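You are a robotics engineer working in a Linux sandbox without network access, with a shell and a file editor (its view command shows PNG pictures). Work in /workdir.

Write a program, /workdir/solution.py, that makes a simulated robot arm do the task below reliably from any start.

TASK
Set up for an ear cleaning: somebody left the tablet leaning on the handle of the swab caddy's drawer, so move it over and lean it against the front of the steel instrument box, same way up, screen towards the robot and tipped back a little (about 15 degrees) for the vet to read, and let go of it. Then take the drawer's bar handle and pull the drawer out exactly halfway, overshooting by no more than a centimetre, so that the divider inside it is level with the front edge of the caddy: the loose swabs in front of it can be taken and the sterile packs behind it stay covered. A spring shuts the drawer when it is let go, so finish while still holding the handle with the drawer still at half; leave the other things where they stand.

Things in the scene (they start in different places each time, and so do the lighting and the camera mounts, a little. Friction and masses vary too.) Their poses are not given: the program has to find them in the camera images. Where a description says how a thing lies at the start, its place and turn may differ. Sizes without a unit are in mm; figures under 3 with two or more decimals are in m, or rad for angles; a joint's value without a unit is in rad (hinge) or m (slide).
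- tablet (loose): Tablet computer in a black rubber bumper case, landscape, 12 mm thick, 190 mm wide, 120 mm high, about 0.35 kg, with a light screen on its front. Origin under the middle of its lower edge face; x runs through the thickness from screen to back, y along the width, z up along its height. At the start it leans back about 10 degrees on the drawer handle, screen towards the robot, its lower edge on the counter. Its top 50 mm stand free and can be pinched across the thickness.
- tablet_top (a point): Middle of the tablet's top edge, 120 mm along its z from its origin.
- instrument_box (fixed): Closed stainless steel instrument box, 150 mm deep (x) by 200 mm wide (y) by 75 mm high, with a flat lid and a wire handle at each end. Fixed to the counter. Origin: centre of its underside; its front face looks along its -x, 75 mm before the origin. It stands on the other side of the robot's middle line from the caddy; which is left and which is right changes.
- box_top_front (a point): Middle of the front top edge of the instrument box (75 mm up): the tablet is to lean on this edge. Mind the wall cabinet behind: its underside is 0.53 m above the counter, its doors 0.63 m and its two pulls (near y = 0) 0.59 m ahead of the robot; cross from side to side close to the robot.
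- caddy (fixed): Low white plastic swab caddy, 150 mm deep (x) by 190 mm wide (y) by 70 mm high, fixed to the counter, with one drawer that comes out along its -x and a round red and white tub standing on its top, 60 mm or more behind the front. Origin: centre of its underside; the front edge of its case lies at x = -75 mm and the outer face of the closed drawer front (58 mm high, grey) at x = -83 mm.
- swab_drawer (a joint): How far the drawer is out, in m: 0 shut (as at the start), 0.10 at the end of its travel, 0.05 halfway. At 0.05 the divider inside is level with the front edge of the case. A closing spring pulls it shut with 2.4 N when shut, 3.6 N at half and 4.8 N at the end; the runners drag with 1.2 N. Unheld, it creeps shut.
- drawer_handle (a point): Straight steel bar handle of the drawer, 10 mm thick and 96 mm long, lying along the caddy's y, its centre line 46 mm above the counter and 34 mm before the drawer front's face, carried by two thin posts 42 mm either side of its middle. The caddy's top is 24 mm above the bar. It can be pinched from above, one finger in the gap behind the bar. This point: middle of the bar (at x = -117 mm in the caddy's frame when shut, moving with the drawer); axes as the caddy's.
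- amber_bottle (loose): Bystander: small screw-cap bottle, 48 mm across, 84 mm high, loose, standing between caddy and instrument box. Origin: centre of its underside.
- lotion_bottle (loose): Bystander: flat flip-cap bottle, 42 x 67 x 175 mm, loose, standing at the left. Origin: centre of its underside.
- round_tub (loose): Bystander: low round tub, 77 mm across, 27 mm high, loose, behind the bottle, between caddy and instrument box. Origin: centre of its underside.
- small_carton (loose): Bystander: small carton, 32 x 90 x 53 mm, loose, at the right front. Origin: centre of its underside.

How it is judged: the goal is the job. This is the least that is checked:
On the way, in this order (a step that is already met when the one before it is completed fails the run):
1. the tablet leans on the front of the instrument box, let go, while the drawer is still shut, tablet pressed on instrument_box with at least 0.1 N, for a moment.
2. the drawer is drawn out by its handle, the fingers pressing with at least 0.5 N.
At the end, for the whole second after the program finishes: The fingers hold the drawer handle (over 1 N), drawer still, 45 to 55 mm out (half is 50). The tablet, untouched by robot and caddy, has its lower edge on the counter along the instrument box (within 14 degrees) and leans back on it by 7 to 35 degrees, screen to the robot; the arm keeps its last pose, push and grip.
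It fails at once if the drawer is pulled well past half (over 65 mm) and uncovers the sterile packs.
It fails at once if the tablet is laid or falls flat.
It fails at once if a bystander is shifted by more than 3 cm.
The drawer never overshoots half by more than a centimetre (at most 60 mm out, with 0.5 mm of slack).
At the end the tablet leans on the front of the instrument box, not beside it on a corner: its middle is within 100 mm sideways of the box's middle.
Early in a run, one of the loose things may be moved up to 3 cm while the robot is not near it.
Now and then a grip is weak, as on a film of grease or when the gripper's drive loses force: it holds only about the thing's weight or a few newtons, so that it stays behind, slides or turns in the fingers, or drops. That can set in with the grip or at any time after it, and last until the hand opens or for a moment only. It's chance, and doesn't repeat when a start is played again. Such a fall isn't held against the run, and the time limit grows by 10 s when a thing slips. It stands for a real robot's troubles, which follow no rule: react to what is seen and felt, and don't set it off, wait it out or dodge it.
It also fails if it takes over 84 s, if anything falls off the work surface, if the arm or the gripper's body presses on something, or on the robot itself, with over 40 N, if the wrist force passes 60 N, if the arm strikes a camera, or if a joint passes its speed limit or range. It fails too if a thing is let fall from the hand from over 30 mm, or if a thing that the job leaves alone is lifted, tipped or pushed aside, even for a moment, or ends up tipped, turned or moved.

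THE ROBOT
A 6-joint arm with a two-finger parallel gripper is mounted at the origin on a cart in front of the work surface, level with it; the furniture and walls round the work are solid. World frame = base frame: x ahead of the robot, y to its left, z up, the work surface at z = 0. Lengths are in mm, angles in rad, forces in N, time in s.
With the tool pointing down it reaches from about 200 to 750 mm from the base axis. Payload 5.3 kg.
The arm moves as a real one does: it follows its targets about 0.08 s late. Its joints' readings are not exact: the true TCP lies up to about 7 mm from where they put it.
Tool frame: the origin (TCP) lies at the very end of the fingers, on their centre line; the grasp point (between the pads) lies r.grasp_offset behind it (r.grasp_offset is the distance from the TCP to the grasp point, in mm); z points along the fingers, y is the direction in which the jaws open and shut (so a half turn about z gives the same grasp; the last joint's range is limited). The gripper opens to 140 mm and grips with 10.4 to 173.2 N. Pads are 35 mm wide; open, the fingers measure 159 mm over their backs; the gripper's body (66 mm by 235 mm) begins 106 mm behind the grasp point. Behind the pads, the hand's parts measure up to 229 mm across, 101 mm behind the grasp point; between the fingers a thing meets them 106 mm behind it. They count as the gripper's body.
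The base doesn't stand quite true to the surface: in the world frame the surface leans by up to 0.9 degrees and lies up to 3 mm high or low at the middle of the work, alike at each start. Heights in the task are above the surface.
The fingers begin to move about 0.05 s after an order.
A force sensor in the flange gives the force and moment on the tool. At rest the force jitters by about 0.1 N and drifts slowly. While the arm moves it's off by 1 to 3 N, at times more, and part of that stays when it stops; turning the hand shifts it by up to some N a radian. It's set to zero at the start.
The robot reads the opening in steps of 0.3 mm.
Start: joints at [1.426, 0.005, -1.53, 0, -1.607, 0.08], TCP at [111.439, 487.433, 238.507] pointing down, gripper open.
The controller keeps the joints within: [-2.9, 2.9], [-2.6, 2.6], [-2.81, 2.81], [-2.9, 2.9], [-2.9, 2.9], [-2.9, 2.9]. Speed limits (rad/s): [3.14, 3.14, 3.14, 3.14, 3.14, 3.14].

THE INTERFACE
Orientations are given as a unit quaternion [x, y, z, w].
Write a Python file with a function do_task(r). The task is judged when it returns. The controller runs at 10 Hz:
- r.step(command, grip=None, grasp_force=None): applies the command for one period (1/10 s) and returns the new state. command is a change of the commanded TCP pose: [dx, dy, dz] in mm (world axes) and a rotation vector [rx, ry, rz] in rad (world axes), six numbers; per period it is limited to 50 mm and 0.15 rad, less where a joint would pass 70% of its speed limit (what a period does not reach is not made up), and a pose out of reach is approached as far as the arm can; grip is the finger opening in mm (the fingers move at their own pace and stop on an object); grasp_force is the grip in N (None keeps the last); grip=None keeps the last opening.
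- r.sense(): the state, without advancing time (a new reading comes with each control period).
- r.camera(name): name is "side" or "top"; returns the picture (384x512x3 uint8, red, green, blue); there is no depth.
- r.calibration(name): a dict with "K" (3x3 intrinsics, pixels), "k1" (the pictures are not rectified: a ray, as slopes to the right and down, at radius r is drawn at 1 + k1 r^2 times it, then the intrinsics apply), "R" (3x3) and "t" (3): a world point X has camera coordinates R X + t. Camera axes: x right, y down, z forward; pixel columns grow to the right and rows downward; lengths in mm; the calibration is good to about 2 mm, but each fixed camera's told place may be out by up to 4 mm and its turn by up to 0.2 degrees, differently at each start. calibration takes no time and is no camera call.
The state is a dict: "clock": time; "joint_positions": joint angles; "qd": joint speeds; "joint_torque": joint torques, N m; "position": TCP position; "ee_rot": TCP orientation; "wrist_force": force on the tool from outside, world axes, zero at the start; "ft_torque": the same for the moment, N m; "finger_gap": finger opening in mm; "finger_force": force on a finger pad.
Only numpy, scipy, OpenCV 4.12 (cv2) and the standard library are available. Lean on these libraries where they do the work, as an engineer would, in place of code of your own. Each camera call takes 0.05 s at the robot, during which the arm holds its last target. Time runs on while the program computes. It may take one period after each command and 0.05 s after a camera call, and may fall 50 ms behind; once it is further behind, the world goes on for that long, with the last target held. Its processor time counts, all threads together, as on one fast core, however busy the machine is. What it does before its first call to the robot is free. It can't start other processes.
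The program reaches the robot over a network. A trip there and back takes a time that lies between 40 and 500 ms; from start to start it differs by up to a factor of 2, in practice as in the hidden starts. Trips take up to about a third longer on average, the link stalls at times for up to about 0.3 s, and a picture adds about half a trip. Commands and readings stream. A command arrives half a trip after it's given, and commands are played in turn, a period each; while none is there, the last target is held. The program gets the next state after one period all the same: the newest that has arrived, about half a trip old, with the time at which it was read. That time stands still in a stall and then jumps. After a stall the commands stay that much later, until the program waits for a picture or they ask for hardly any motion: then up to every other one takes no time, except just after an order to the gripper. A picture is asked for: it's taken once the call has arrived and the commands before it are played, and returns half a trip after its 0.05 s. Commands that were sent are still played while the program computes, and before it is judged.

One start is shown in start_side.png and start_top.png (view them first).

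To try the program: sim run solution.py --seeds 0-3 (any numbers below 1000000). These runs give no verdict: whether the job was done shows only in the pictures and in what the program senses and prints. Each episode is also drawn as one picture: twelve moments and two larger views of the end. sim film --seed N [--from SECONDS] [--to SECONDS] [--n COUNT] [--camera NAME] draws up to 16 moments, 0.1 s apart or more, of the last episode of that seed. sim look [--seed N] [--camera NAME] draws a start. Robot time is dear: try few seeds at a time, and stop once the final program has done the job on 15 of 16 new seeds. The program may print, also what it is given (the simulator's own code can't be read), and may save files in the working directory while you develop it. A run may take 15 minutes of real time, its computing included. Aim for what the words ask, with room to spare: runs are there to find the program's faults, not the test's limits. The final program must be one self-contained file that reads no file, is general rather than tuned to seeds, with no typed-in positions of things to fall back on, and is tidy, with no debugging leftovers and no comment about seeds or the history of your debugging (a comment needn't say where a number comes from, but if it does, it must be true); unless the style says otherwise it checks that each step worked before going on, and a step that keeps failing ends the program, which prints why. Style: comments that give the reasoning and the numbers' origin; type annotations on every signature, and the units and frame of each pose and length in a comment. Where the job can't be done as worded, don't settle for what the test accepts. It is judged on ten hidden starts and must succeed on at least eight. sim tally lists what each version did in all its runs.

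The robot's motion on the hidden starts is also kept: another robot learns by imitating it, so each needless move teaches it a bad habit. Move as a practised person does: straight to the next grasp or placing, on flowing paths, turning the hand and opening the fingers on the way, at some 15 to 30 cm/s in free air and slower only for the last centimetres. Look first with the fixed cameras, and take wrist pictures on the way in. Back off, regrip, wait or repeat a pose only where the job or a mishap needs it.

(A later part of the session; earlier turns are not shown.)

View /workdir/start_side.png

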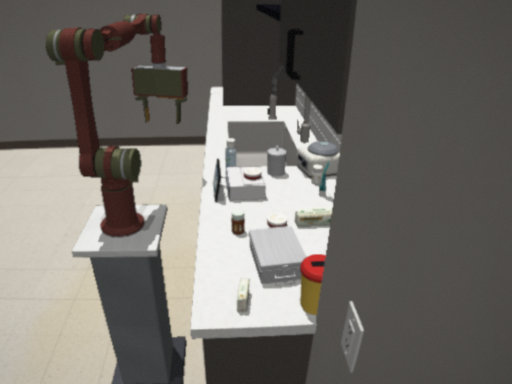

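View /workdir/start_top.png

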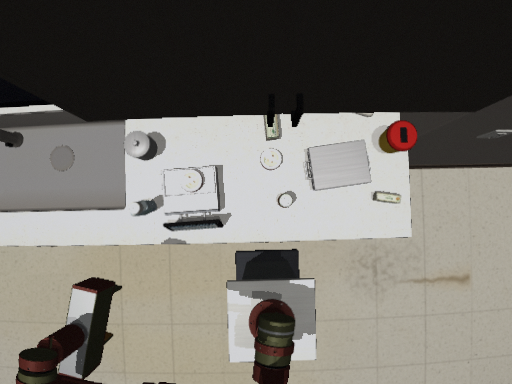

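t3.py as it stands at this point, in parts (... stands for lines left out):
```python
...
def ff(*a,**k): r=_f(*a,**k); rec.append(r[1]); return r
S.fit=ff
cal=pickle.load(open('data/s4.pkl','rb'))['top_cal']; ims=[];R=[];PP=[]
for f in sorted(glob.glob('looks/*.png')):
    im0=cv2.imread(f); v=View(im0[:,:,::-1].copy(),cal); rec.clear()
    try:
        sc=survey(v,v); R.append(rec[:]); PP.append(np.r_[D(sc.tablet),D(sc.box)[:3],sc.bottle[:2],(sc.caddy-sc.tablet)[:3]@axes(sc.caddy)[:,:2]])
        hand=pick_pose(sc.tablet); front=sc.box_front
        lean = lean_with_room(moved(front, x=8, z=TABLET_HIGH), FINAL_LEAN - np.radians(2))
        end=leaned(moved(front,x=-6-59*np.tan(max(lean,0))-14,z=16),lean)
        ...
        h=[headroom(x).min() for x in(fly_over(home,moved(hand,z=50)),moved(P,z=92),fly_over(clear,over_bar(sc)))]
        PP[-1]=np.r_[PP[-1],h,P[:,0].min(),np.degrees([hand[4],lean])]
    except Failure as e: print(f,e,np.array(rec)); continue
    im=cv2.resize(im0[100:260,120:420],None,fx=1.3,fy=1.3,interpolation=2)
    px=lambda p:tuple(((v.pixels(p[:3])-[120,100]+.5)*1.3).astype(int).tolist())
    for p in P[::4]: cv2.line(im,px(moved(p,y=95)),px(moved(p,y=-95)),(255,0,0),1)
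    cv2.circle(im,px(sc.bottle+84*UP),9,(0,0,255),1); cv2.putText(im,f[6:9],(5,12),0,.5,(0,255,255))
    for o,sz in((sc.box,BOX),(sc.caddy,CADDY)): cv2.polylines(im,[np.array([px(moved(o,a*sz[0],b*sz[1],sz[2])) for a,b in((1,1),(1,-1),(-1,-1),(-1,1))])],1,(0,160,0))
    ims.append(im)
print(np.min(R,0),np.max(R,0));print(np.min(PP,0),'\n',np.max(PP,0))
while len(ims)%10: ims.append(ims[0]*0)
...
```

```bash
cd /workdir; python3 - <<'E'
s=open('solution.py').read()
def rep(a,b):
    global s
    assert s.count(a)==1,a
    s=s.replace(a,b)
a=s.index('class View:'); b=s.index('# ---------------------------------------------------------------- moving')
s=s[:a]+'''CELL = 3.0   # mm per cell of a search map: about one pixel of the top camera
SHARP = 0.7  # pixels of blur in the last round of a fit


class View:
    """One picture from a fixed camera, with its calibration."""

    def __init__(self, picture: Array, calibration: dict[str, Any]) -> None:
        self.K, self.k1, self.R, self.t = (calibration[key] for key in ("K", "k1", "R", "t"))
        self.eye = -self.R.T @ self.t  # mm, world frame
        colour = picture.astype(np.float32) + 10
        # In logarithms an edge or a colour is the same in a shadow as in the light.
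        self.shade = 100 * np.log(cv2.cvtColor(colour, cv2.COLOR_RGB2GRAY))
        self.warmth = 100 * np.log(colour[..., 0] / colour[..., 2])  # red over blue
        self.gradients: dict[float, Array] = {}

    def pixels(self, points: Array) -> Array:
        """Column and row of world points (mm)."""
        seen = points @ self.R.T + self.t
        slopes = seen[..., :2] / seen[..., 2:]
        slopes = slopes * (1 + self.k1 * (slopes ** 2).sum(-1, keepdims=True))
        return (slopes * np.diag(self.K)[:2] + self.K[:2, 2]).astype(np.float32)

    def gradient(self, points: Array, blur: float) -> Array:
        """Change of shade per pixel (right, down) at rows of world points (mm), after a blur of so many pixels."""
        if blur not in self.gradients:
            smooth = cv2.GaussianBlur(self.shade, (0, 0), blur)
            self.gradients[blur] = np.dstack([cv2.Scharr(smooth, -1, 1, 0), cv2.Scharr(smooth, -1, 0, 1)]) / 32
        return cv2.remap(self.gradients[blur], self.pixels(points), None, cv2.INTER_CUBIC)

    def search(self, layer: Array, height: float, yaws: Sequence[float], rate: Callable[[Array], Array],
               allowed: Callable[[Array], Array]) -> tuple[Pose, float]:
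        """The best rated place and yaw (degrees in `yaws`) of a thing, and its rating.

        The layer of the picture is mapped on to the level plane at this height (mm). `rate` scores each
        cell of that map, turned so that its rows count along the thing's x and its columns along y;
        `allowed` says which world points (mm) may hold the thing.
        """
        cells = np.dstack(np.meshgrid(np.arange(160, 800, CELL), np.arange(-600, 600, CELL), height, indexing="ij"))
        plan = cv2.remap(layer, self.pixels(cells), None, cv2.INTER_LINEAR)
        mask = allowed(cells).astype(np.uint8)
        left, top, wide, high = cv2.boundingRect(mask)
        centre = (left + wide / 2, top + high / 2)
        size = int(np.hypot(wide, high) + TABLET_WIDE / CELL)
        best, best_rating = np.zeros(5), -np.inf
        for yaw in yaws:
            turn = cv2.getRotationMatrix2D(centre, -float(yaw), 1.0)
            turn[:, 2] += size / 2 - np.array(centre)
            ratings = rate(cv2.warpAffine(plan, turn, (size, size), borderMode=cv2.BORDER_REPLICATE))
            _, rating, _, cell = cv2.minMaxLoc(ratings, cv2.warpAffine(mask, turn, (size, size)))
            if rating > best_rating:
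                column, row = cv2.invertAffineTransform(turn) @ [*cell, 1]
                best, best_rating = np.r_[cells[0, 0, :2] + [CELL * row, CELL * column], 0, np.radians(yaw), 0], rating
        return best, best_rating


def within(points: Array, xs: Sequence[float], ys: Sequence[float]) -> Array:
    """Which world points lie between these two x and these two y (mm)."""
    x, y = points[..., 0], points[..., 1]
    return (x > min(xs)) & (x < max(xs)) & (y > min(ys)) & (y < max(ys))


def band(plan: Array, deep: float, wide: float, dx: float = 0.0, dy: float = 0.0) -> Array:
    """For each cell, the map's mean over a rectangle (mm) centred dx and dy (mm) away from it."""
    mean = cv2.blur(plan, (int(wide / CELL) | 1, int(deep / CELL) | 1))
    return np.roll(mean, (-round(dx / CELL), -round(dy / CELL)), (0, 1))


def stripe(plan: Array, deep: float, wide: float, apart: float) -> Array:
    """For each cell, how far a rectangle (mm) stands out over both of two strips `apart` mm before and behind it."""
    return band(plan, deep, wide) - np.maximum(band(plan, 9, wide, dx=apart), band(plan, 9, wide, dx=-apart))


def block_edges(size: Array, eye: Array) -> list[tuple[Array, Array, bool]]:
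    """A block's edges seen from the eye: their ends, and whether they are on its outline (mm, block's frame)."""
    bounds = np.array([[-size[0], -size[1], 0.0], size])
    found = []
    for run in range(3):
        across = [axis for axis in range(3) if axis != run]
        for sides in itertools.product((0, 1), repeat=2):
            start = bounds[0].copy()
            start[across] = bounds[sides, across]
            end = start.copy()
            end[run] = size[run]
            faces_seen = np.sum((eye - start)[across] * (2 * np.array(sides) - 1) > 0)
            if faces_seen:
                found.append((start, end, faces_seen == 1))
    return found


def tablet_model(eye: Array) -> list[Edge]:
    """The black case is darker than anything round it, so its outline is enough."""
    size = np.array([TABLET_THICK / 2, TABLET_WIDE / 2, TABLET_HIGH])
    return [(a, b, size * [0, 0, 0.5], -0.3, 1.0) for a, b, outline in block_edges(size, eye) if outline]


def box_model(eye: Array) -> list[Edge]:
    """The lid is brighter than its rim and the sides, but may be darker than the counter."""
    return [(a, b, BOX * [0, 0, 1], 1.0, 0.6 * outline) for a, b, outline in block_edges(BOX, eye) if a[2] > 0]


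def caddy_model(eye: Array) -> list[Edge]:
    """The white top shows against the grey drawer front and its own shaded sides, hardly against the counter."""
    return [(a, b, CADDY * [0, 0, 1], *((0.3, 0.3) if outline and max(a[0], b[0]) > 0 else (1.0, 0.0)))
            for a, b, outline in block_edges(CADDY, eye) if a[2] > 0]


def edge_score(view: View, model: Model, near: Pose, blur: float) -> Callable[[Array], Array]:
    """A function that says, for a pose or a stack of poses near this one, how well the model fits the picture."""
    frame = axes(near)
    points, normals, weights = [], [], []
    for start, end, inner, *weight in model(frame.T @ (view.eye - near[:3])):
        a, b, c = view.pixels(np.array([start, end, inner]) @ frame.T + near[:3])
        count = int(np.linalg.norm(b - a) / 1.5)
        if count:
            normal = np.array([b[1] - a[1], a[0] - b[0]]) / np.linalg.norm(b - a)
            points += list(np.linspace(start, end, count + 2)[1:-1])
            normals += [normal * np.sign(normal @ (c - a))] * count
            weights += [weight] * count
    points, normals, weights = np.array(points), np.array(normals), np.array(weights)

    def score(poses: Array) -> Array:
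        stack = np.atleast_2d(poses)
        rise = (view.gradient(points @ axes(stack).transpose(0, 2, 1) + stack[:, None, :3], blur) * normals).sum(-1)
        # The root keeps one strong edge (a shadow, the arm) from outweighing several faint ones.
        return np.mean((np.sqrt(np.abs(rise) + 1) - 1) * np.where(rise > 0, *weights.T), -1).squeeze()

    return score


def scan(pose: Pose, xs: Sequence[float], ys: Sequence[float], yaws: Sequence[float] = (0.0,)) -> Array:
    """A grid of poses round this one: level shifts along its yaw and across it (mm), and turns (degrees)."""
    x, y, yaw = (values.reshape(-1, 1) for values in np.meshgrid(xs, ys, np.radians(yaws)))
    return pose + x * ahead(pose) + y * np.r_[axes(pose)[:, 1], 0, 0] + yaw * [0, 0, 0, 1, 0]


def fit(view: View, model: Model, guesses: Array, leans: bool = False) -> tuple[Pose, float]:
    """Refine the best of these poses of a thing on the counter, its lean too if `leans`; returns pose and score."""
    pose = guesses[np.argmax(edge_score(view, model, guesses.mean(0), 1.3)(guesses))]
    moves = np.diag([3.0, 3.0, 0.0, 0.03, 0.03])[[0, 1, 3, 4] if leans else [0, 1, 3]]  # each about a pixel
    score = edge_score(view, model, pose, SHARP)
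    best = minimize(lambda u: -score(pose + u @ moves), np.zeros(len(moves)), method="Nelder-Mead",
                    options={"initial_simplex": np.eye(len(moves) + 1, len(moves), -1), "xatol": 0.1, "fatol": 0.01})
    return pose + best.x @ moves, -best.fun


TABLET_SCORE = 2.0


def find_tablet(view: View, leans: Sequence[float]) -> Pose:
    """The standing tablet at the best of these leans (degrees), found by its top edge: a thin black bar."""
    def rate(plan: Array) -> Array:
        return -band(plan, TABLET_THICK, 180) + (band(plan, 9, 180, dx=21) + band(plan, 21, 180, dx=-51)) / 2

    top, rating = view.search(view.shade, TABLET_HIGH, range(-48, 49, 4), rate,
                              lambda points: within(points, (290, DOORS_X - 50), (-400, 400)))
    guesses = [moved(leaned(top + TABLET_HIGH * np.cos(lean) * UP, lean), z=-TABLET_HIGH) for lean in np.radians(leans)]
    pose, score = max((fit(view, tablet_model, scan(guess, range(-6, 7, 3), range(-15, 16, 5))) for guess in guesses),
                      key=lambda found: found[1])
    if rating < 35 or score < TABLET_SCORE:
        raise Failure("no standing tablet is to be seen (the fingers cannot raise one that lies flat)")
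    return pose


def find_caddy(view: View, tablet: Pose) -> Pose:
    """The caddy stands square behind the tablet that leans on its handle, somewhat to either side."""
    behind = BAR_AHEAD + (BAR_THICK + TABLET_THICK) / 2 + BAR_HIGH * np.tan(tablet[4])
    guess = moved(leaned(tablet, 0.0), x=behind)
    pose, score = fit(view, caddy_model, scan(guess, range(-9, 10, 3), range(-48, 49, 3), (-2, 0, 2)))
    if score < 1.0:
        raise Failure("the caddy is not to be seen behind the tablet")
    return pose


def find_box(view: View, side: float) -> Pose:
    """The box: four edges of the lid's size, on this side (+1 left, -1 right) of the middle line."""
    def rate(plan: Array) -> Array:
        smooth = cv2.GaussianBlur(plan, (0, 0), 0.8)
        slant = (np.abs(cv2.Scharr(smooth, -1, 0, 1)) - np.abs(cv2.Scharr(smooth, -1, 1, 0))) / 32
        across, along = np.clip(slant, 0, 2), np.clip(-slant, 0, 2)  # capped: faint edges count in full
        edges = [band(across, 9, 2 * BOX[1], dx=sign * BOX[0]) for sign in (-1, 1)]
        edges += [band(along, 2 * BOX[0], 9, dy=sign * BOX[1]) for sign in (-1, 1)]
        return np.sqrt(np.abs(edges)).mean(0)

    guess, rating = view.search(view.shade, BOX[2], range(-30, 31, 3), rate,
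                                lambda points: within(points, (400, 700), (30 * side, 380 * side)))
    pose, score = fit(view, box_model, scan(guess, (-3, 0, 3), (-3, 0, 3)))
    if rating < 0.85 or score < 0.6:
        raise Failure("the instrument box is not to be seen")
    return pose


def find_bottle(view: View, allowed: Callable[[Array], Array]) -> Optional[Obstacle]:
    """The amber bottle: from above, a thin ring that is darker and warmer than the cap and the counter."""
    def rate(plan: Array) -> Array:
        ridge = np.clip(cv2.GaussianBlur(plan, (0, 0), 0.6) - cv2.GaussianBlur(plan, (0, 0), 2.0), -4, 8)
        return cv2.filter2D(ridge, -1, (ring / ring.sum()).astype(np.float32))

    span = CELL * np.arange(-10, 11)
    ring = np.clip(1 - np.abs(np.hypot(span, span[:, None]) - BOTTLE_RADIUS) / 4, 0, 1)
    pose, rating = view.search(2 * view.warmth - view.shade, BOTTLE_HIGH - 10, [0], rate, allowed)
    return Obstacle(pose, (0, 0), BOTTLE_RADIUS, 35.0) if rating > 3 else None


def find_outer(view: View, box: Pose) -> Optional[Obstacle]:
    """The bystander by the box's outer end, if any: the yellowish carton (right) or the blue lotion bottle (left)."""
    def allowed(points: Array) -> Array:
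        return within(points, (290, 540), (box[1], 520 * np.sign(box[1]))) & (distance(points, box, BOX[:2]) > 15)

    if box[1] < 0:
        layer = np.minimum(view.warmth, np.median(view.warmth[view.shade > np.percentile(view.shade, 85)]) + 15)
        pose, rating = view.search(layer, 45.0, range(-60, 61, 10), lambda plan: stripe(plan, 32, 96, 27), allowed)
        return Obstacle(pose, (16, 48), 0.0, 20.0) if rating > 2 else None
    pose, rating = view.search(-view.warmth, 75.0, [0], lambda plan: stripe(plan, 36, 54, 42), allowed)
    return Obstacle(pose, (0, 0), 40.0, 20.0) if rating > 4 else None


@dataclass
class Scene:
    """Where the things stand (world frame, as the top camera has it)."""
    tablet: Pose
    caddy: Pose
    box: Pose
    bottle: Obstacle
    outer: Optional[Obstacle]
    side: View  # a side picture with the tablet at its pose here

    @property
    def bar(self) -> Pose:
        """Middle of the shut drawer's handle."""
        return moved(self.caddy, x=-BAR_AHEAD, z=BAR_HIGH)

    @property
    def bystanders(self) -> list[Obstacle]:
        """The loose things near the tablet's way."""
        return [self.bottle] + ([self.outer] if self.outer else [])

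    @property
    def spot(self) -> Pose:
        """Where the tablet goes on the box's lower front edge: its middle, unless a bystander is in the way."""
        spots = scan(self.box, [-BOX[0]], range(-70, 71, 5))
        needed = scan(np.zeros(5), (-42, -30, -18), np.linspace(-TABLET_WIDE / 2, TABLET_WIDE / 2, 17))[:, :3]
        points = spots[:, None, :3] + needed @ axes(self.box).T
        room = np.min([thing.room(points).min(1) for thing in self.bystanders], axis=0)
        return spots[np.argmax(np.minimum(room, 20) - 0.1 * np.linalg.norm(spots - spots.mean(0), axis=1))]


def survey(top: View, side: View) -> Scene:
    """Find everything in the first pictures."""
    tablet = find_tablet(top, [10])
    caddy = find_caddy(top, tablet)
    box = find_box(top, -np.sign(caddy[1]))
    bottle = find_bottle(top, lambda points: within(points, (320, 620), (caddy[1], box[1]))
                         & (distance(points, caddy, CADDY[:2]) > 15) & (distance(points, box, BOX[:2]) > 15))
    if bottle is None:
        raise Failure("the amber bottle, which the tablet has to pass, is not to be seen")
    return Scene(tablet, caddy, box, bottle, find_outer(top, box), side)


def update(scene: Scene, top: View, side: View) -> None:
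    """Follow a loose thing that has been moved (by up to 30 mm) while the hand came over.

    The arm may now hide the tablet from above, so it is compared with the earlier side picture.
    """
    scene.bottle = find_bottle(top, lambda points: scene.bottle.room(points) < 20) or scene.bottle
    scene.outer = find_outer(top, scene.box) or scene.outer
    before, first_score = fit(scene.side, tablet_model, scan(scene.tablet, range(-9, 10, 3), range(-12, 13, 6)))
    stayed = edge_score(side, tablet_model, before, SHARP)(before)
    print("stayed", stayed / first_score, (before - scene.tablet)[:2])
    if stayed < 0.6 * first_score:
        now, score = fit(side, tablet_model, scan(before, range(-32, 33, 4), range(-32, 33, 4)))
        if score > max(0.6 * first_score, 1.25 * stayed) and np.linalg.norm((now - before)[:2]) < 45:
            print("the tablet has been moved")
            scene.tablet, scene.side = scene.tablet + now - before, side


'''+s[b:]
# move distance() up, add Obstacle
a=s.index('def distance(points'); b=s.index('def plan_carry'); dist=s[a:b]; s=s[:a]+s[b:]
rep('def headroom(',dist+'''@dataclass
class Obstacle:
    """A thing's footprint, a rectangle with rounded corners, and the room the tablet should leave it."""
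    pose: Pose
    half_size: Sequence[float]  # mm, to the centres of the corners
    radius: float               # mm
    wanted: float               # mm

    def room(self, points: Array) -> Array:
        """Level distance (mm) from world points to the footprint."""
        return distance(points, self.pose, self.half_size) - self.radius


def headroom(''')
rep('''float, float]

# Sizes''','''float, float]
Model = Callable[[Array], list[Edge]]  # the edges seen from a point (mm, thing's frame)

# Sizes''')
a=s.index('    # Centre, half size and corner'); b=s.index('    straight = np.linspace')
s=s[:a]+'''    obstacles = scene.bystanders + [
        Obstacle(moved(scene.bar, x=30), (30, BAR_LONG / 2 - 5), BAR_THICK / 2, 20.0),  # with its posts
        Obstacle(scene.caddy, CADDY[:2] + [8, 0], 0.0, 25.0),                           # with the drawer's front
        Obstacle(scene.box, BOX[:2], 0.0, 30.0)]
'''+s[b:]
rep('[distance(points, pose, half).min(1) - radius - TABLET_THICK / 2 for pose, half, radius, _ in obstacles]','[thing.room(points).min(1) - TABLET_THICK / 2 for thing in obstacles]')
rep('''        lack = [np.minimum(wanted, np.minimum(room[0] + 0.4 * gone, room[-1] + 0.4 * (gone[-1] - gone))) - room
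                for room, (*_, wanted) in zip(rooms(points), obstacles)]''','''        lack = [np.minimum(thing.wanted, np.minimum(room[0] + 0.4 * gone, room[-1] + 0.4 * (gone[-1] - gone))) - room
                for room, thing in zip(rooms(points), obstacles)]''')
rep('# The other bystanders stand further out to the sides: the tablet\'s ends don\'t swing out there.','# More things stand further out to the sides: the tablet\'s ends don\'t swing out there.')
rep('scene.bottle[0] - 50','scene.bottle.pose[0] - 50')
rep('room.min() < min(5.0, room[0] - 2)','room.min() < min(3.0, room[0] - 3, room[-1] - 3)')
rep('front, onward = scene.box_front, ahead(scene.box)','front, onward = scene.spot, ahead(scene.box)')
rep("Returns the middle of\n    the box's lower front edge as","Returns its spot on\n    the box's lower front edge as")
rep('- scene.box_front)[:3]','- scene.spot)[:3]')
rep('''mm off its middle")
    return abs(offset[0]) < 10 and abs(offset[1]) < 60 and abs(skew) < 8 and 9.5 < lean < 24''','''mm off its spot")
    middle = (scene.tablet - scene.box)[:3] @ axes(scene.box)[:, 1]
    return abs(offset[0]) < 12 and abs(middle) < 88 and abs(skew) < 8 and 9 < lean < 25''')
rep('find_tablet(arm.look("top")), arm','find_tablet(arm.look("top"), ANY_LEAN), arm')
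rep('''        scene.tablet, score = fit(view, tablet_model, leaned(moved(scene.box_front, x=-28), FINAL_LEAN), leans=True)
''','''        expected = leaned(moved(scene.spot, x=-30), FINAL_LEAN)
        scene.tablet, score = fit(view, tablet_model, scan(expected, (-3, 0, 3), range(-40, 41, 5)), leans=True)
        print("score", score)
''')
rep('find_tablet(view)','find_tablet(view, ANY_LEAN)')
rep('(front - scene.box_front)','(front - scene.spot)')
rep('scene.box_front, moved','scene.spot, moved')
rep('TABLET_SCORE = 2.0\n','TABLET_SCORE = 2.0\nANY_LEAN = range(0, 31, 5)  # degrees\n')
open('solution.py','w').write(s)
t=open('t3.py').read()
t=t.replace("for f in sorted(glob.glob('looks/*.png')):\n    im0=cv2.imread(f); v=View(im0[:,:,::-1].copy(),cal); rec.clear()","""import time
for f in sorted(glob.glob('looks/*.png'))+[f'data/s{i}.pkl' for i in range(12)]:
    if f[0]=='d': d=pickle.load(open(f,'rb')); im0=d['top'][:,:,::-1].copy(); cal=d['top_cal']
    else: im0=cv2.imread(f)
    t0=time.time(); v=View(im0[:,:,::-1].copy(),cal); rec.clear()""")
t=t.replace('sc.bottle','sc.bottle.pose').replace('sc.box_front','sc.spot').replace("R.append(rec[:]);","R.append(rec[:]+[time.time()-t0]); print(f[5:9],np.array(R[-1]),D(sc.tablet),D(sc.caddy)[:3],(sc.caddy-sc.tablet)[:3]@axes(sc.caddy)[:,:2],'spot %.0f'%((sc.spot-sc.box)[:3]@axes(sc.box)[:,1]));")
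t=t.replace("    ims.append(im)","""    if sc.outer:
        o=sc.outer.pose; sz=np.array(sc.outer.half_size)+sc.outer.radius; cv2.polylines(im,[np.array([px(moved(o,a*sz[0],b*sz[1],50)) for a,b in((1,1),(1,-1),(-1,-1),(-1,1))])],1,(255,0,255))
    cv2.polylines(im,[np.array([px(moved(sc.tablet,a,b,c)) for a,b,c in((-6,95,0),(-6,-95,0),(6,-95,120),(6,95,120))])],1,(0,255,255))
    ims.append(im)""").replace('[100:260,120:420]','[100:260,110:420]').replace('[120,100]','[110,100]').replace('%10','%12').replace('i+5','i+6').replace('//2,5)','//2,6)')
open('t3.py','w').write(t)
E
python3 t3.py
```

View /workdir/pics/e0.png

View /workdir/pics/e1.png

```text
/100 [86.2  4.2  2.2  1.3  2.   7.2  7.5  0.5] [438.3 266.9   0.   10. ] [574.9 266.5   0.7] [136.6  -2.1] spot -0
/101 [177.4   6.3   2.4   1.3   1.8   6.6  10.1   0.3] [ 368.8 -209.9  -20.8   10. ] [ 487.  -276.8  -21.4] [134.4 -19. ] spot -10
/102 [101.8   4.2   2.2   1.3   2.1   6.9   6.9   0.3] [361.5 245.    7.8  10. ] [498.9 252.5   8.2] [137.  -12.2] spot 0
/103 [162.1   5.8   2.4   1.3   1.7   6.9   4.1   0.4] [371.5 269.2  -5.   10. ] [507.3 267.   -4.8] [135.6   9.3] spot -0
/104 [177.7   6.6   2.3   1.3   2.6   6.5   7.    0.5] [456.  179.7   0.2  10. ] [592.1 194.3   0.5] [136.3  13.4] spot -0
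/105 [175.2   6.1   2.3   1.3   2.2   7.2   5.8   0.3] [403.2 188.4  -0.   10. ] [539.4 200.2   0.6] [136.4  10.5] spot -0
/106 [160.8   5.7   2.2   1.3   1.8   6.7  12.2   0.3] [ 391.5 -184.1   22.3   10. ] [ 515.7 -127.8   21.7] [136.2   6.4] spot -20
/107 [168.5   5.9   2.2   1.3   2.3   6.    5.4   0.4] [446.1 208.4  -0.8  10. ] [578.7 202.1  -1.1] [132.7  -3.7] spot -0
/108 [167.3   5.8   2.5   1.4   2.5   6.8   7.2   0.3] [444.9 315.2 -23.5  10. ] [563.2 245.  -23.1] [136.4 -18.1] spot 20
/109 [179.2   6.2   2.5   1.3   2.3   6.4  13.5   0.3] [ 370.7 -281.2    6.3   10. ] [ 508.  -276.5    6.2] [137.  -10.3] spot 0
/110 [150.    5.7   2.1   1.3   2.4   6.5  12.    0.3] [ 399.4 -214.6    8.9   10. ] [ 534.6 -194.9    8.4] [136.6  -0.2] spot 0
/111 [152.8   5.3   2.3   1.3   1.8   6.3   6.9   0.3] [401.3 142.7  18.9  10. ] [528.2 192.7  18.9] [136.3   6.2] spot -0
/112 [163.2   6.    2.4   1.4   1.6   7.2   7.2   0.3] [356.7 218.2  -6.1  10. ] [491.9 199.2  -5.8] [136.3  -5.1] spot -0
/113 [123.3   4.6   2.    1.3   1.6   6.1   4.2   0.3] [440.5 198.5   6.2  10. ] [574.1 228.5   6.6] [136.1  14.6] spot -0
/114 [166.6   6.    1.9   1.3   1.9   7.1   8.1   0.3] [ 407.2 -178.    -8.7   10. ] [ 542.1 -195.4   -9.1] [136.    4.1] spot 0
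/115 [174.2   6.4   2.2   1.3   2.4   5.6   3.7   0.3] [ 382.1 -246.7   -5.8   10. ] [ 517.8 -259.8   -6.3] [136.3   1.9] spot -0
/116 [119.    5.4   2.    1.3   2.1   6.1   4.6   0.4] [444.9 206.   11.6  10. ] [574.2 255.   11.9] [136.6  21.3] spot 0
/117 [123.1   4.3   2.    1.3   1.8   6.    6.8   0.3] [396.1 336.6 -13.1  10. ] [525.3 296.7 -12.4] [134.7 -11.1] spot 0
/118 [171.2   5.6   2.2   1.3   2.2   7.1  11.9   0.3] [ 415.  -150.8   -7.2   10. ] [ 548.8 -170.9   -7.4] [135.3  -2.8] spot 5
/119 [174.    6.5   2.4   1.3   2.4   6.1   7.    0.3] [404.7 252.4 -14.3  10. ] [536.8 218.2 -14. ] [136.5  -1.2] spot 0
/120 [165.9   5.9   1.5   1.3   1.7   5.9   4.9   0.3] [424.6 165.7 -16.6  10. ] [557.1 129.5 -16.2] [137.3   2.3] spot 0
/121 [97.6  4.4  2.4  1.3  1.   7.   5.9  0.3] [440.2 232.9   1.5  10. ] [575.6 228.    1.7] [135.2  -8.8] spot -0
/122 [100.3   4.5   2.2   1.3   2.2   6.9   6.5   0.3] [430.3 267.1 -24.9  10. ] [549.2 198.5 -24.9] [136.8 -12.2] spot -0
/123 [143.    5.3   1.8   1.3   2.2   5.8  12.2   0.3] [ 430.3 -169.6  -12.3   10. ] [ 560.8 -210.4  -12.9] [136.4 -10.7] spot 0
/124 [169.3   6.5   2.4   1.3   2.4   6.1  11.5   0.3] [ 396.  -314.2   10.3   10. ] [ 532.1 -298.2   10.3] [136.7  -8.6] spot -0
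/125 [101.3   4.    2.1   1.3   2.1   6.5   8.3   0.3] [490.1 222.  -36.2  10. ] [606.1 151.8 -35.6] [135.2  10.5] spot -0
/126 [180.6   6.2   2.3   1.3   2.4   6.6   6.7   0.3] [424.7 184.8   8.8  10. ] [557.8 221.7   9.1] [137.3  15.4] spot 0
/127 [129.2   5.2   2.2   1.3   1.6   7.2   7.3   0.3] [398.9 218.   27.3  10. ] [522.7 273.3  27.6] [135.3  -8.3] spot 0
/128 [132.3   4.9   2.8   1.3   2.4   6.5  10.3   0.3] [ 388.6 -238.2   -6.    10. ] [ 524.9 -238.7   -6.5] [135.5  14.9] spot -0
/129 [166.1   5.6   2.6   1.3   2.1   6.4  12.2   0.3] [ 419.4 -185.7   -7.6   10. ] [ 552.2 -223.4   -8.1] [136.8 -18.6] spot -0
/130 [164.3   5.4   2.2   1.3   1.6   5.4  15.3   0.3] [ 378.3 -255.2    2.8   10. ] [ 515.1 -270.5    2.2] [136.2 -20.5] spot 0
/131 [161.5   5.8   2.5   1.3   2.3   6.4   7.    0.3] [419.2 301.7 -31.6  10. ] [533.9 229.3 -31.4] [135.7  -2. ] spot -0
/132 [148.8   5.1   3.    1.3   1.3   6.7   3.4   0.3] [ 439.3 -204.8    1.7   10. ] [ 574.7 -208.4    1.4] [135.3  -7. ] spot -0
/133 [107.7   5.    1.8   1.3   1.4   6.    5.1   0.3] [418.8 207.1 -11.3  10. ] [554.6 194.3 -11. ] [135.7  13.5] spot -0
/134 [140.8   5.2   2.3   1.3   1.6   7.3   5.7   0.3] [ 389.6 -262.8   16.    10. ] [ 523.8 -235.8   16.2] [136.4 -11.5] spot 5
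looks/134.png there is no free way for the tablet [140.8   5.2   2.3   1.3   1.6   7.3   5.7]
/135 [100.5   4.2   2.    1.3   1.1   6.9   7.8   0.3] [427.  187.   33.6  10. ] [531.  274.5  34.1] [135.2  14.1] spot 0
/136 [125.6   5.1   2.    1.3   0.9   6.8   4.6   0.3] [367.3 270.6  -6.   10. ] [502.3 257.9  -5.7] [135.7   0.9] spot -0
/137 [184.4   6.4   2.1   1.3   2.4   6.7   7.6   0.3] [464.  163.8   4.1  10. ] [599.4 189.5   3.9] [136.8  16.3] spot 0
/138 [93.   4.7  2.   1.3  1.7  7.2  5.9  0.5] [419.  205.5  36.8  10. ] [526.7 287.1  36.6] [135.1   1.4] spot -0
/139 [99.4  4.5  2.3  1.3  1.9  6.9  6.5  0.6] [386.1 262.5  -9.   10. ] [522.  257.9  -8.7] [135.  16.] spot 25
/140 [135.9   5.2   2.7   1.3   2.1   6.6   8.6   0.5] [408.5 312.6 -14.6  10. ] [541.  278.3 -14.1] [136.9  -1.1] spot 0
/141 [130.    5.1   2.6   1.2   2.2   6.5   7.2   0.4] [ 328.1 -229.1   -6.7   10. ] [ 462.8 -250.6   -6.9] [136.4  -5.1] spot 0
/142 [119.3   5.    2.2   1.3   2.    7.2   4.4   0.5] [ 447.5 -201.8   20.5   10. ] [ 579.6 -164.8   20.5] [136.7 -11.8] spot -0
/143 [111.6   3.9   2.3   1.3   1.6   6.7   6.5   0.6] [385.9 232.6  15.8  10. ] [516.2 266.2  16.2] [134.5  -4.1] spot 0
/144 [106.7   4.8   1.9   1.3   2.2   6.6   5.7   0.6] [ 439.9 -195.6  -15.    10. ] [ 567.1 -245.6  -15.4] [135.9 -14.4] spot -0
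/145 [171.5   6.4   2.6   1.3   2.3   5.8   8.3   0.7] [473.7 335.5 -26.9  10. ] [605.8 294.8 -26.7] [136.3  23.1] spot 0
/146 [72.7  3.5  2.1  1.3  2.5  5.8  6.5  0.6] [423.8 312.2 -20.   10. ] [549.3 258.5 -19. ] [136.1 -10. ] spot 5
/147 [183.5   6.5   2.4   1.3   2.    7.2  10.6   0.6] [ 394.9 -156.6    2.7   10. ] [ 530.3 -136.4    2.6] [136.1  14.1] spot -0
/148 [161.3   5.4   2.2   1.3   2.2   6.6  11.9   0.6] [ 423.  -213.1   -5.8   10. ] [ 558.5 -226.4   -6.3] [136.1   1.7] spot -10
/149 [176.3   6.2   2.3   1.3   2.1   6.6   6.9   0.6] [410.  185.2   9.1  10. ] [541.2 226.1   9.3] [136.   19.2] spot 5
/150 [152.9   5.6   2.4   1.3   2.2   6.    3.9   0.7] [370.  336.4  -4.9  10. ] [506.8 332.9  -4.6] [136.7   7.4] spot 0
/151 [94.6  3.8  2.3  1.3  1.4  6.   7.9  0.6] [ 377.9 -266.1   -0.4   10. ] [ 515.  -256.8   -0.5] [137.1  10.5] spot -0
/152 [157.9   5.6   2.3   1.3   1.8   6.4   9.3   0.6] [ 377.7 -243.     5.6   10. ] [ 513.1 -220.     5.2] [137.   10.7] spot 0
/153 [106.5   4.6   2.3   1.3   2.    6.7   6.8   0.6] [426.5 229.8  -4.9  10. ] [562.9 226.6  -4.6] [136.3   7.7] spot -0
/154 [145.7   5.2   2.2   1.3   1.8   6.5   6.6   0.6] [466.9 245.2 -18.3  10. ] [603.2 223.5 -18. ] [136.3  21.5] spot -0
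/155 [145.6   5.6   1.8   1.2   2.4   6.3   5.1   0.6] [424.6 159.5 -10.3  10. ] [561.4 142.7 -10. ] [137.6   7.2] spot 0
looks/155.png there is no free way for the tablet [145.6   5.6   1.8   1.2   2.4   6.3   5.1]
/156 [149.4   5.6   1.8   1.3   1.2   7.2  13.1   0.6] [ 414.9 -110.8  -30.3   10. ] [ 535.5 -173.2  -30.6] [135.6   7.7] spot -0
/157 [162.    6.4   2.2   1.3   2.4   5.9  16.7   0.6] [ 453.2 -200.8  -30.8   10. ] [ 560.8 -283.9  -30.9] [134.9 -16.1] spot -0
/158 [123.1   5.2   2.2   1.3   1.6   5.9   7.1   0.6] [ 349.3 -252.5    7.8   10. ] [ 485.1 -246.     8. ] [135.4 -12.4] spot 0
/159 [162.1   6.3   2.8   1.3   2.1   6.4  12.    0.6] [ 422.  -255.9  -32.4   10. ] [ 528.9 -326.6  -32.8] [128.1  -1.5] spot -0
s0.p [137.9   5.7   2.4   1.3   1.6   7.    7.3   0.6] [361.6 300.8 -24.3  10. ] [482.9 236.2 -24.3] [137.1  -8.9] spot 0
s1.p [160.6   6.2   2.5   1.3   2.1   7.1  11.6   0.6] [ 416.8 -264.8   34.9   10. ] [ 523.8 -180.5   35. ] [136.    7.6] spot -0
s2.p [166.4   6.    2.6   1.3   1.9   5.9   7.2   0.6] [417.5 234.  -18.4  10. ] [549.8 194.7 -18.5] [137.9   4.6] spot -0
s3.p [171.8   6.    2.4   1.3   2.2   6.8  13.5   0.6] [ 418.3 -273.     4.1   10. ] [ 554.8 -272.3    4.2] [136.2  -9.4] spot 0
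s4.p [177.6   6.5   2.2   1.3   2.3   6.4   5.2   0.7] [453.3 220.3 -11.9  10. ] [583.9 176.5 -11.7] [136.8 -16.4] spot 0
s5.p [166.9   6.1   2.3   1.3   2.1   7.2   5.9   0.6] [ 386.7 -199.6    8.9   10. ] [ 525.1 -195.7    8.9] [137.4 -17.6] spot 0
s6.p [115.1   5.4   2.    1.3   1.9   5.8   3.7   0.6] [374.3 304.    1.3  10. ] [511.4 295.3   2. ] [136.7 -13.6] spot 0
s7.p [182.7   6.7   2.5   1.3   2.1   7.5   9.9   0.6] [ 396.3 -189.8  -35.1   10. ] [ 500.6 -266.5  -35.1] [129.5  -2.7] spot -0
s8.p [166.6   6.    2.2   1.3   2.7   6.4  10.4   0.6] [364.3 321.5  -3.3  10. ] [500.7 301.6  -3.4] [137.4 -11.8] spot 0
s9.p [162.    6.2   2.4   1.3   2.5   5.7  11.5   0.7] [ 422.5 -275.9   19.7   10. ] [ 559.4 -248.6   19.6] [138.1 -20.2] spot -0
s10. [112.6   4.8   2.    1.3   2.1   6.    6.9   0.7] [441.8 249.4 -15.1  10. ] [570.3 202.9 -15. ] [136.1 -11.8] spot 0
s11. [151.4   5.8   2.7   1.3   2.2   5.5   7.5   0.7] [363.  316.8 -17.6  10. ] [498.6 291.1 -17.1] [137.1  15.3] spot -0
[72.7  3.5  1.5  1.2  0.9  5.4  3.4  0.3] [184.4   6.7   3.    1.4   2.7   7.5  16.7   0.7]
Traceback (most recent call last):
  File "/workdir/t3.py", line 37, in <module>
    print(np.min(R,0),np.max(R,0));print(np.min(PP,0),'\n',np.max(PP,0))
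                                         ~~~~~~^^^^^^
ValueError: setting an array element with a sequence. The requested array has an inhomogeneous shape after 1 dimensions. The detected shape was (72,) + inhomogeneous part.
```

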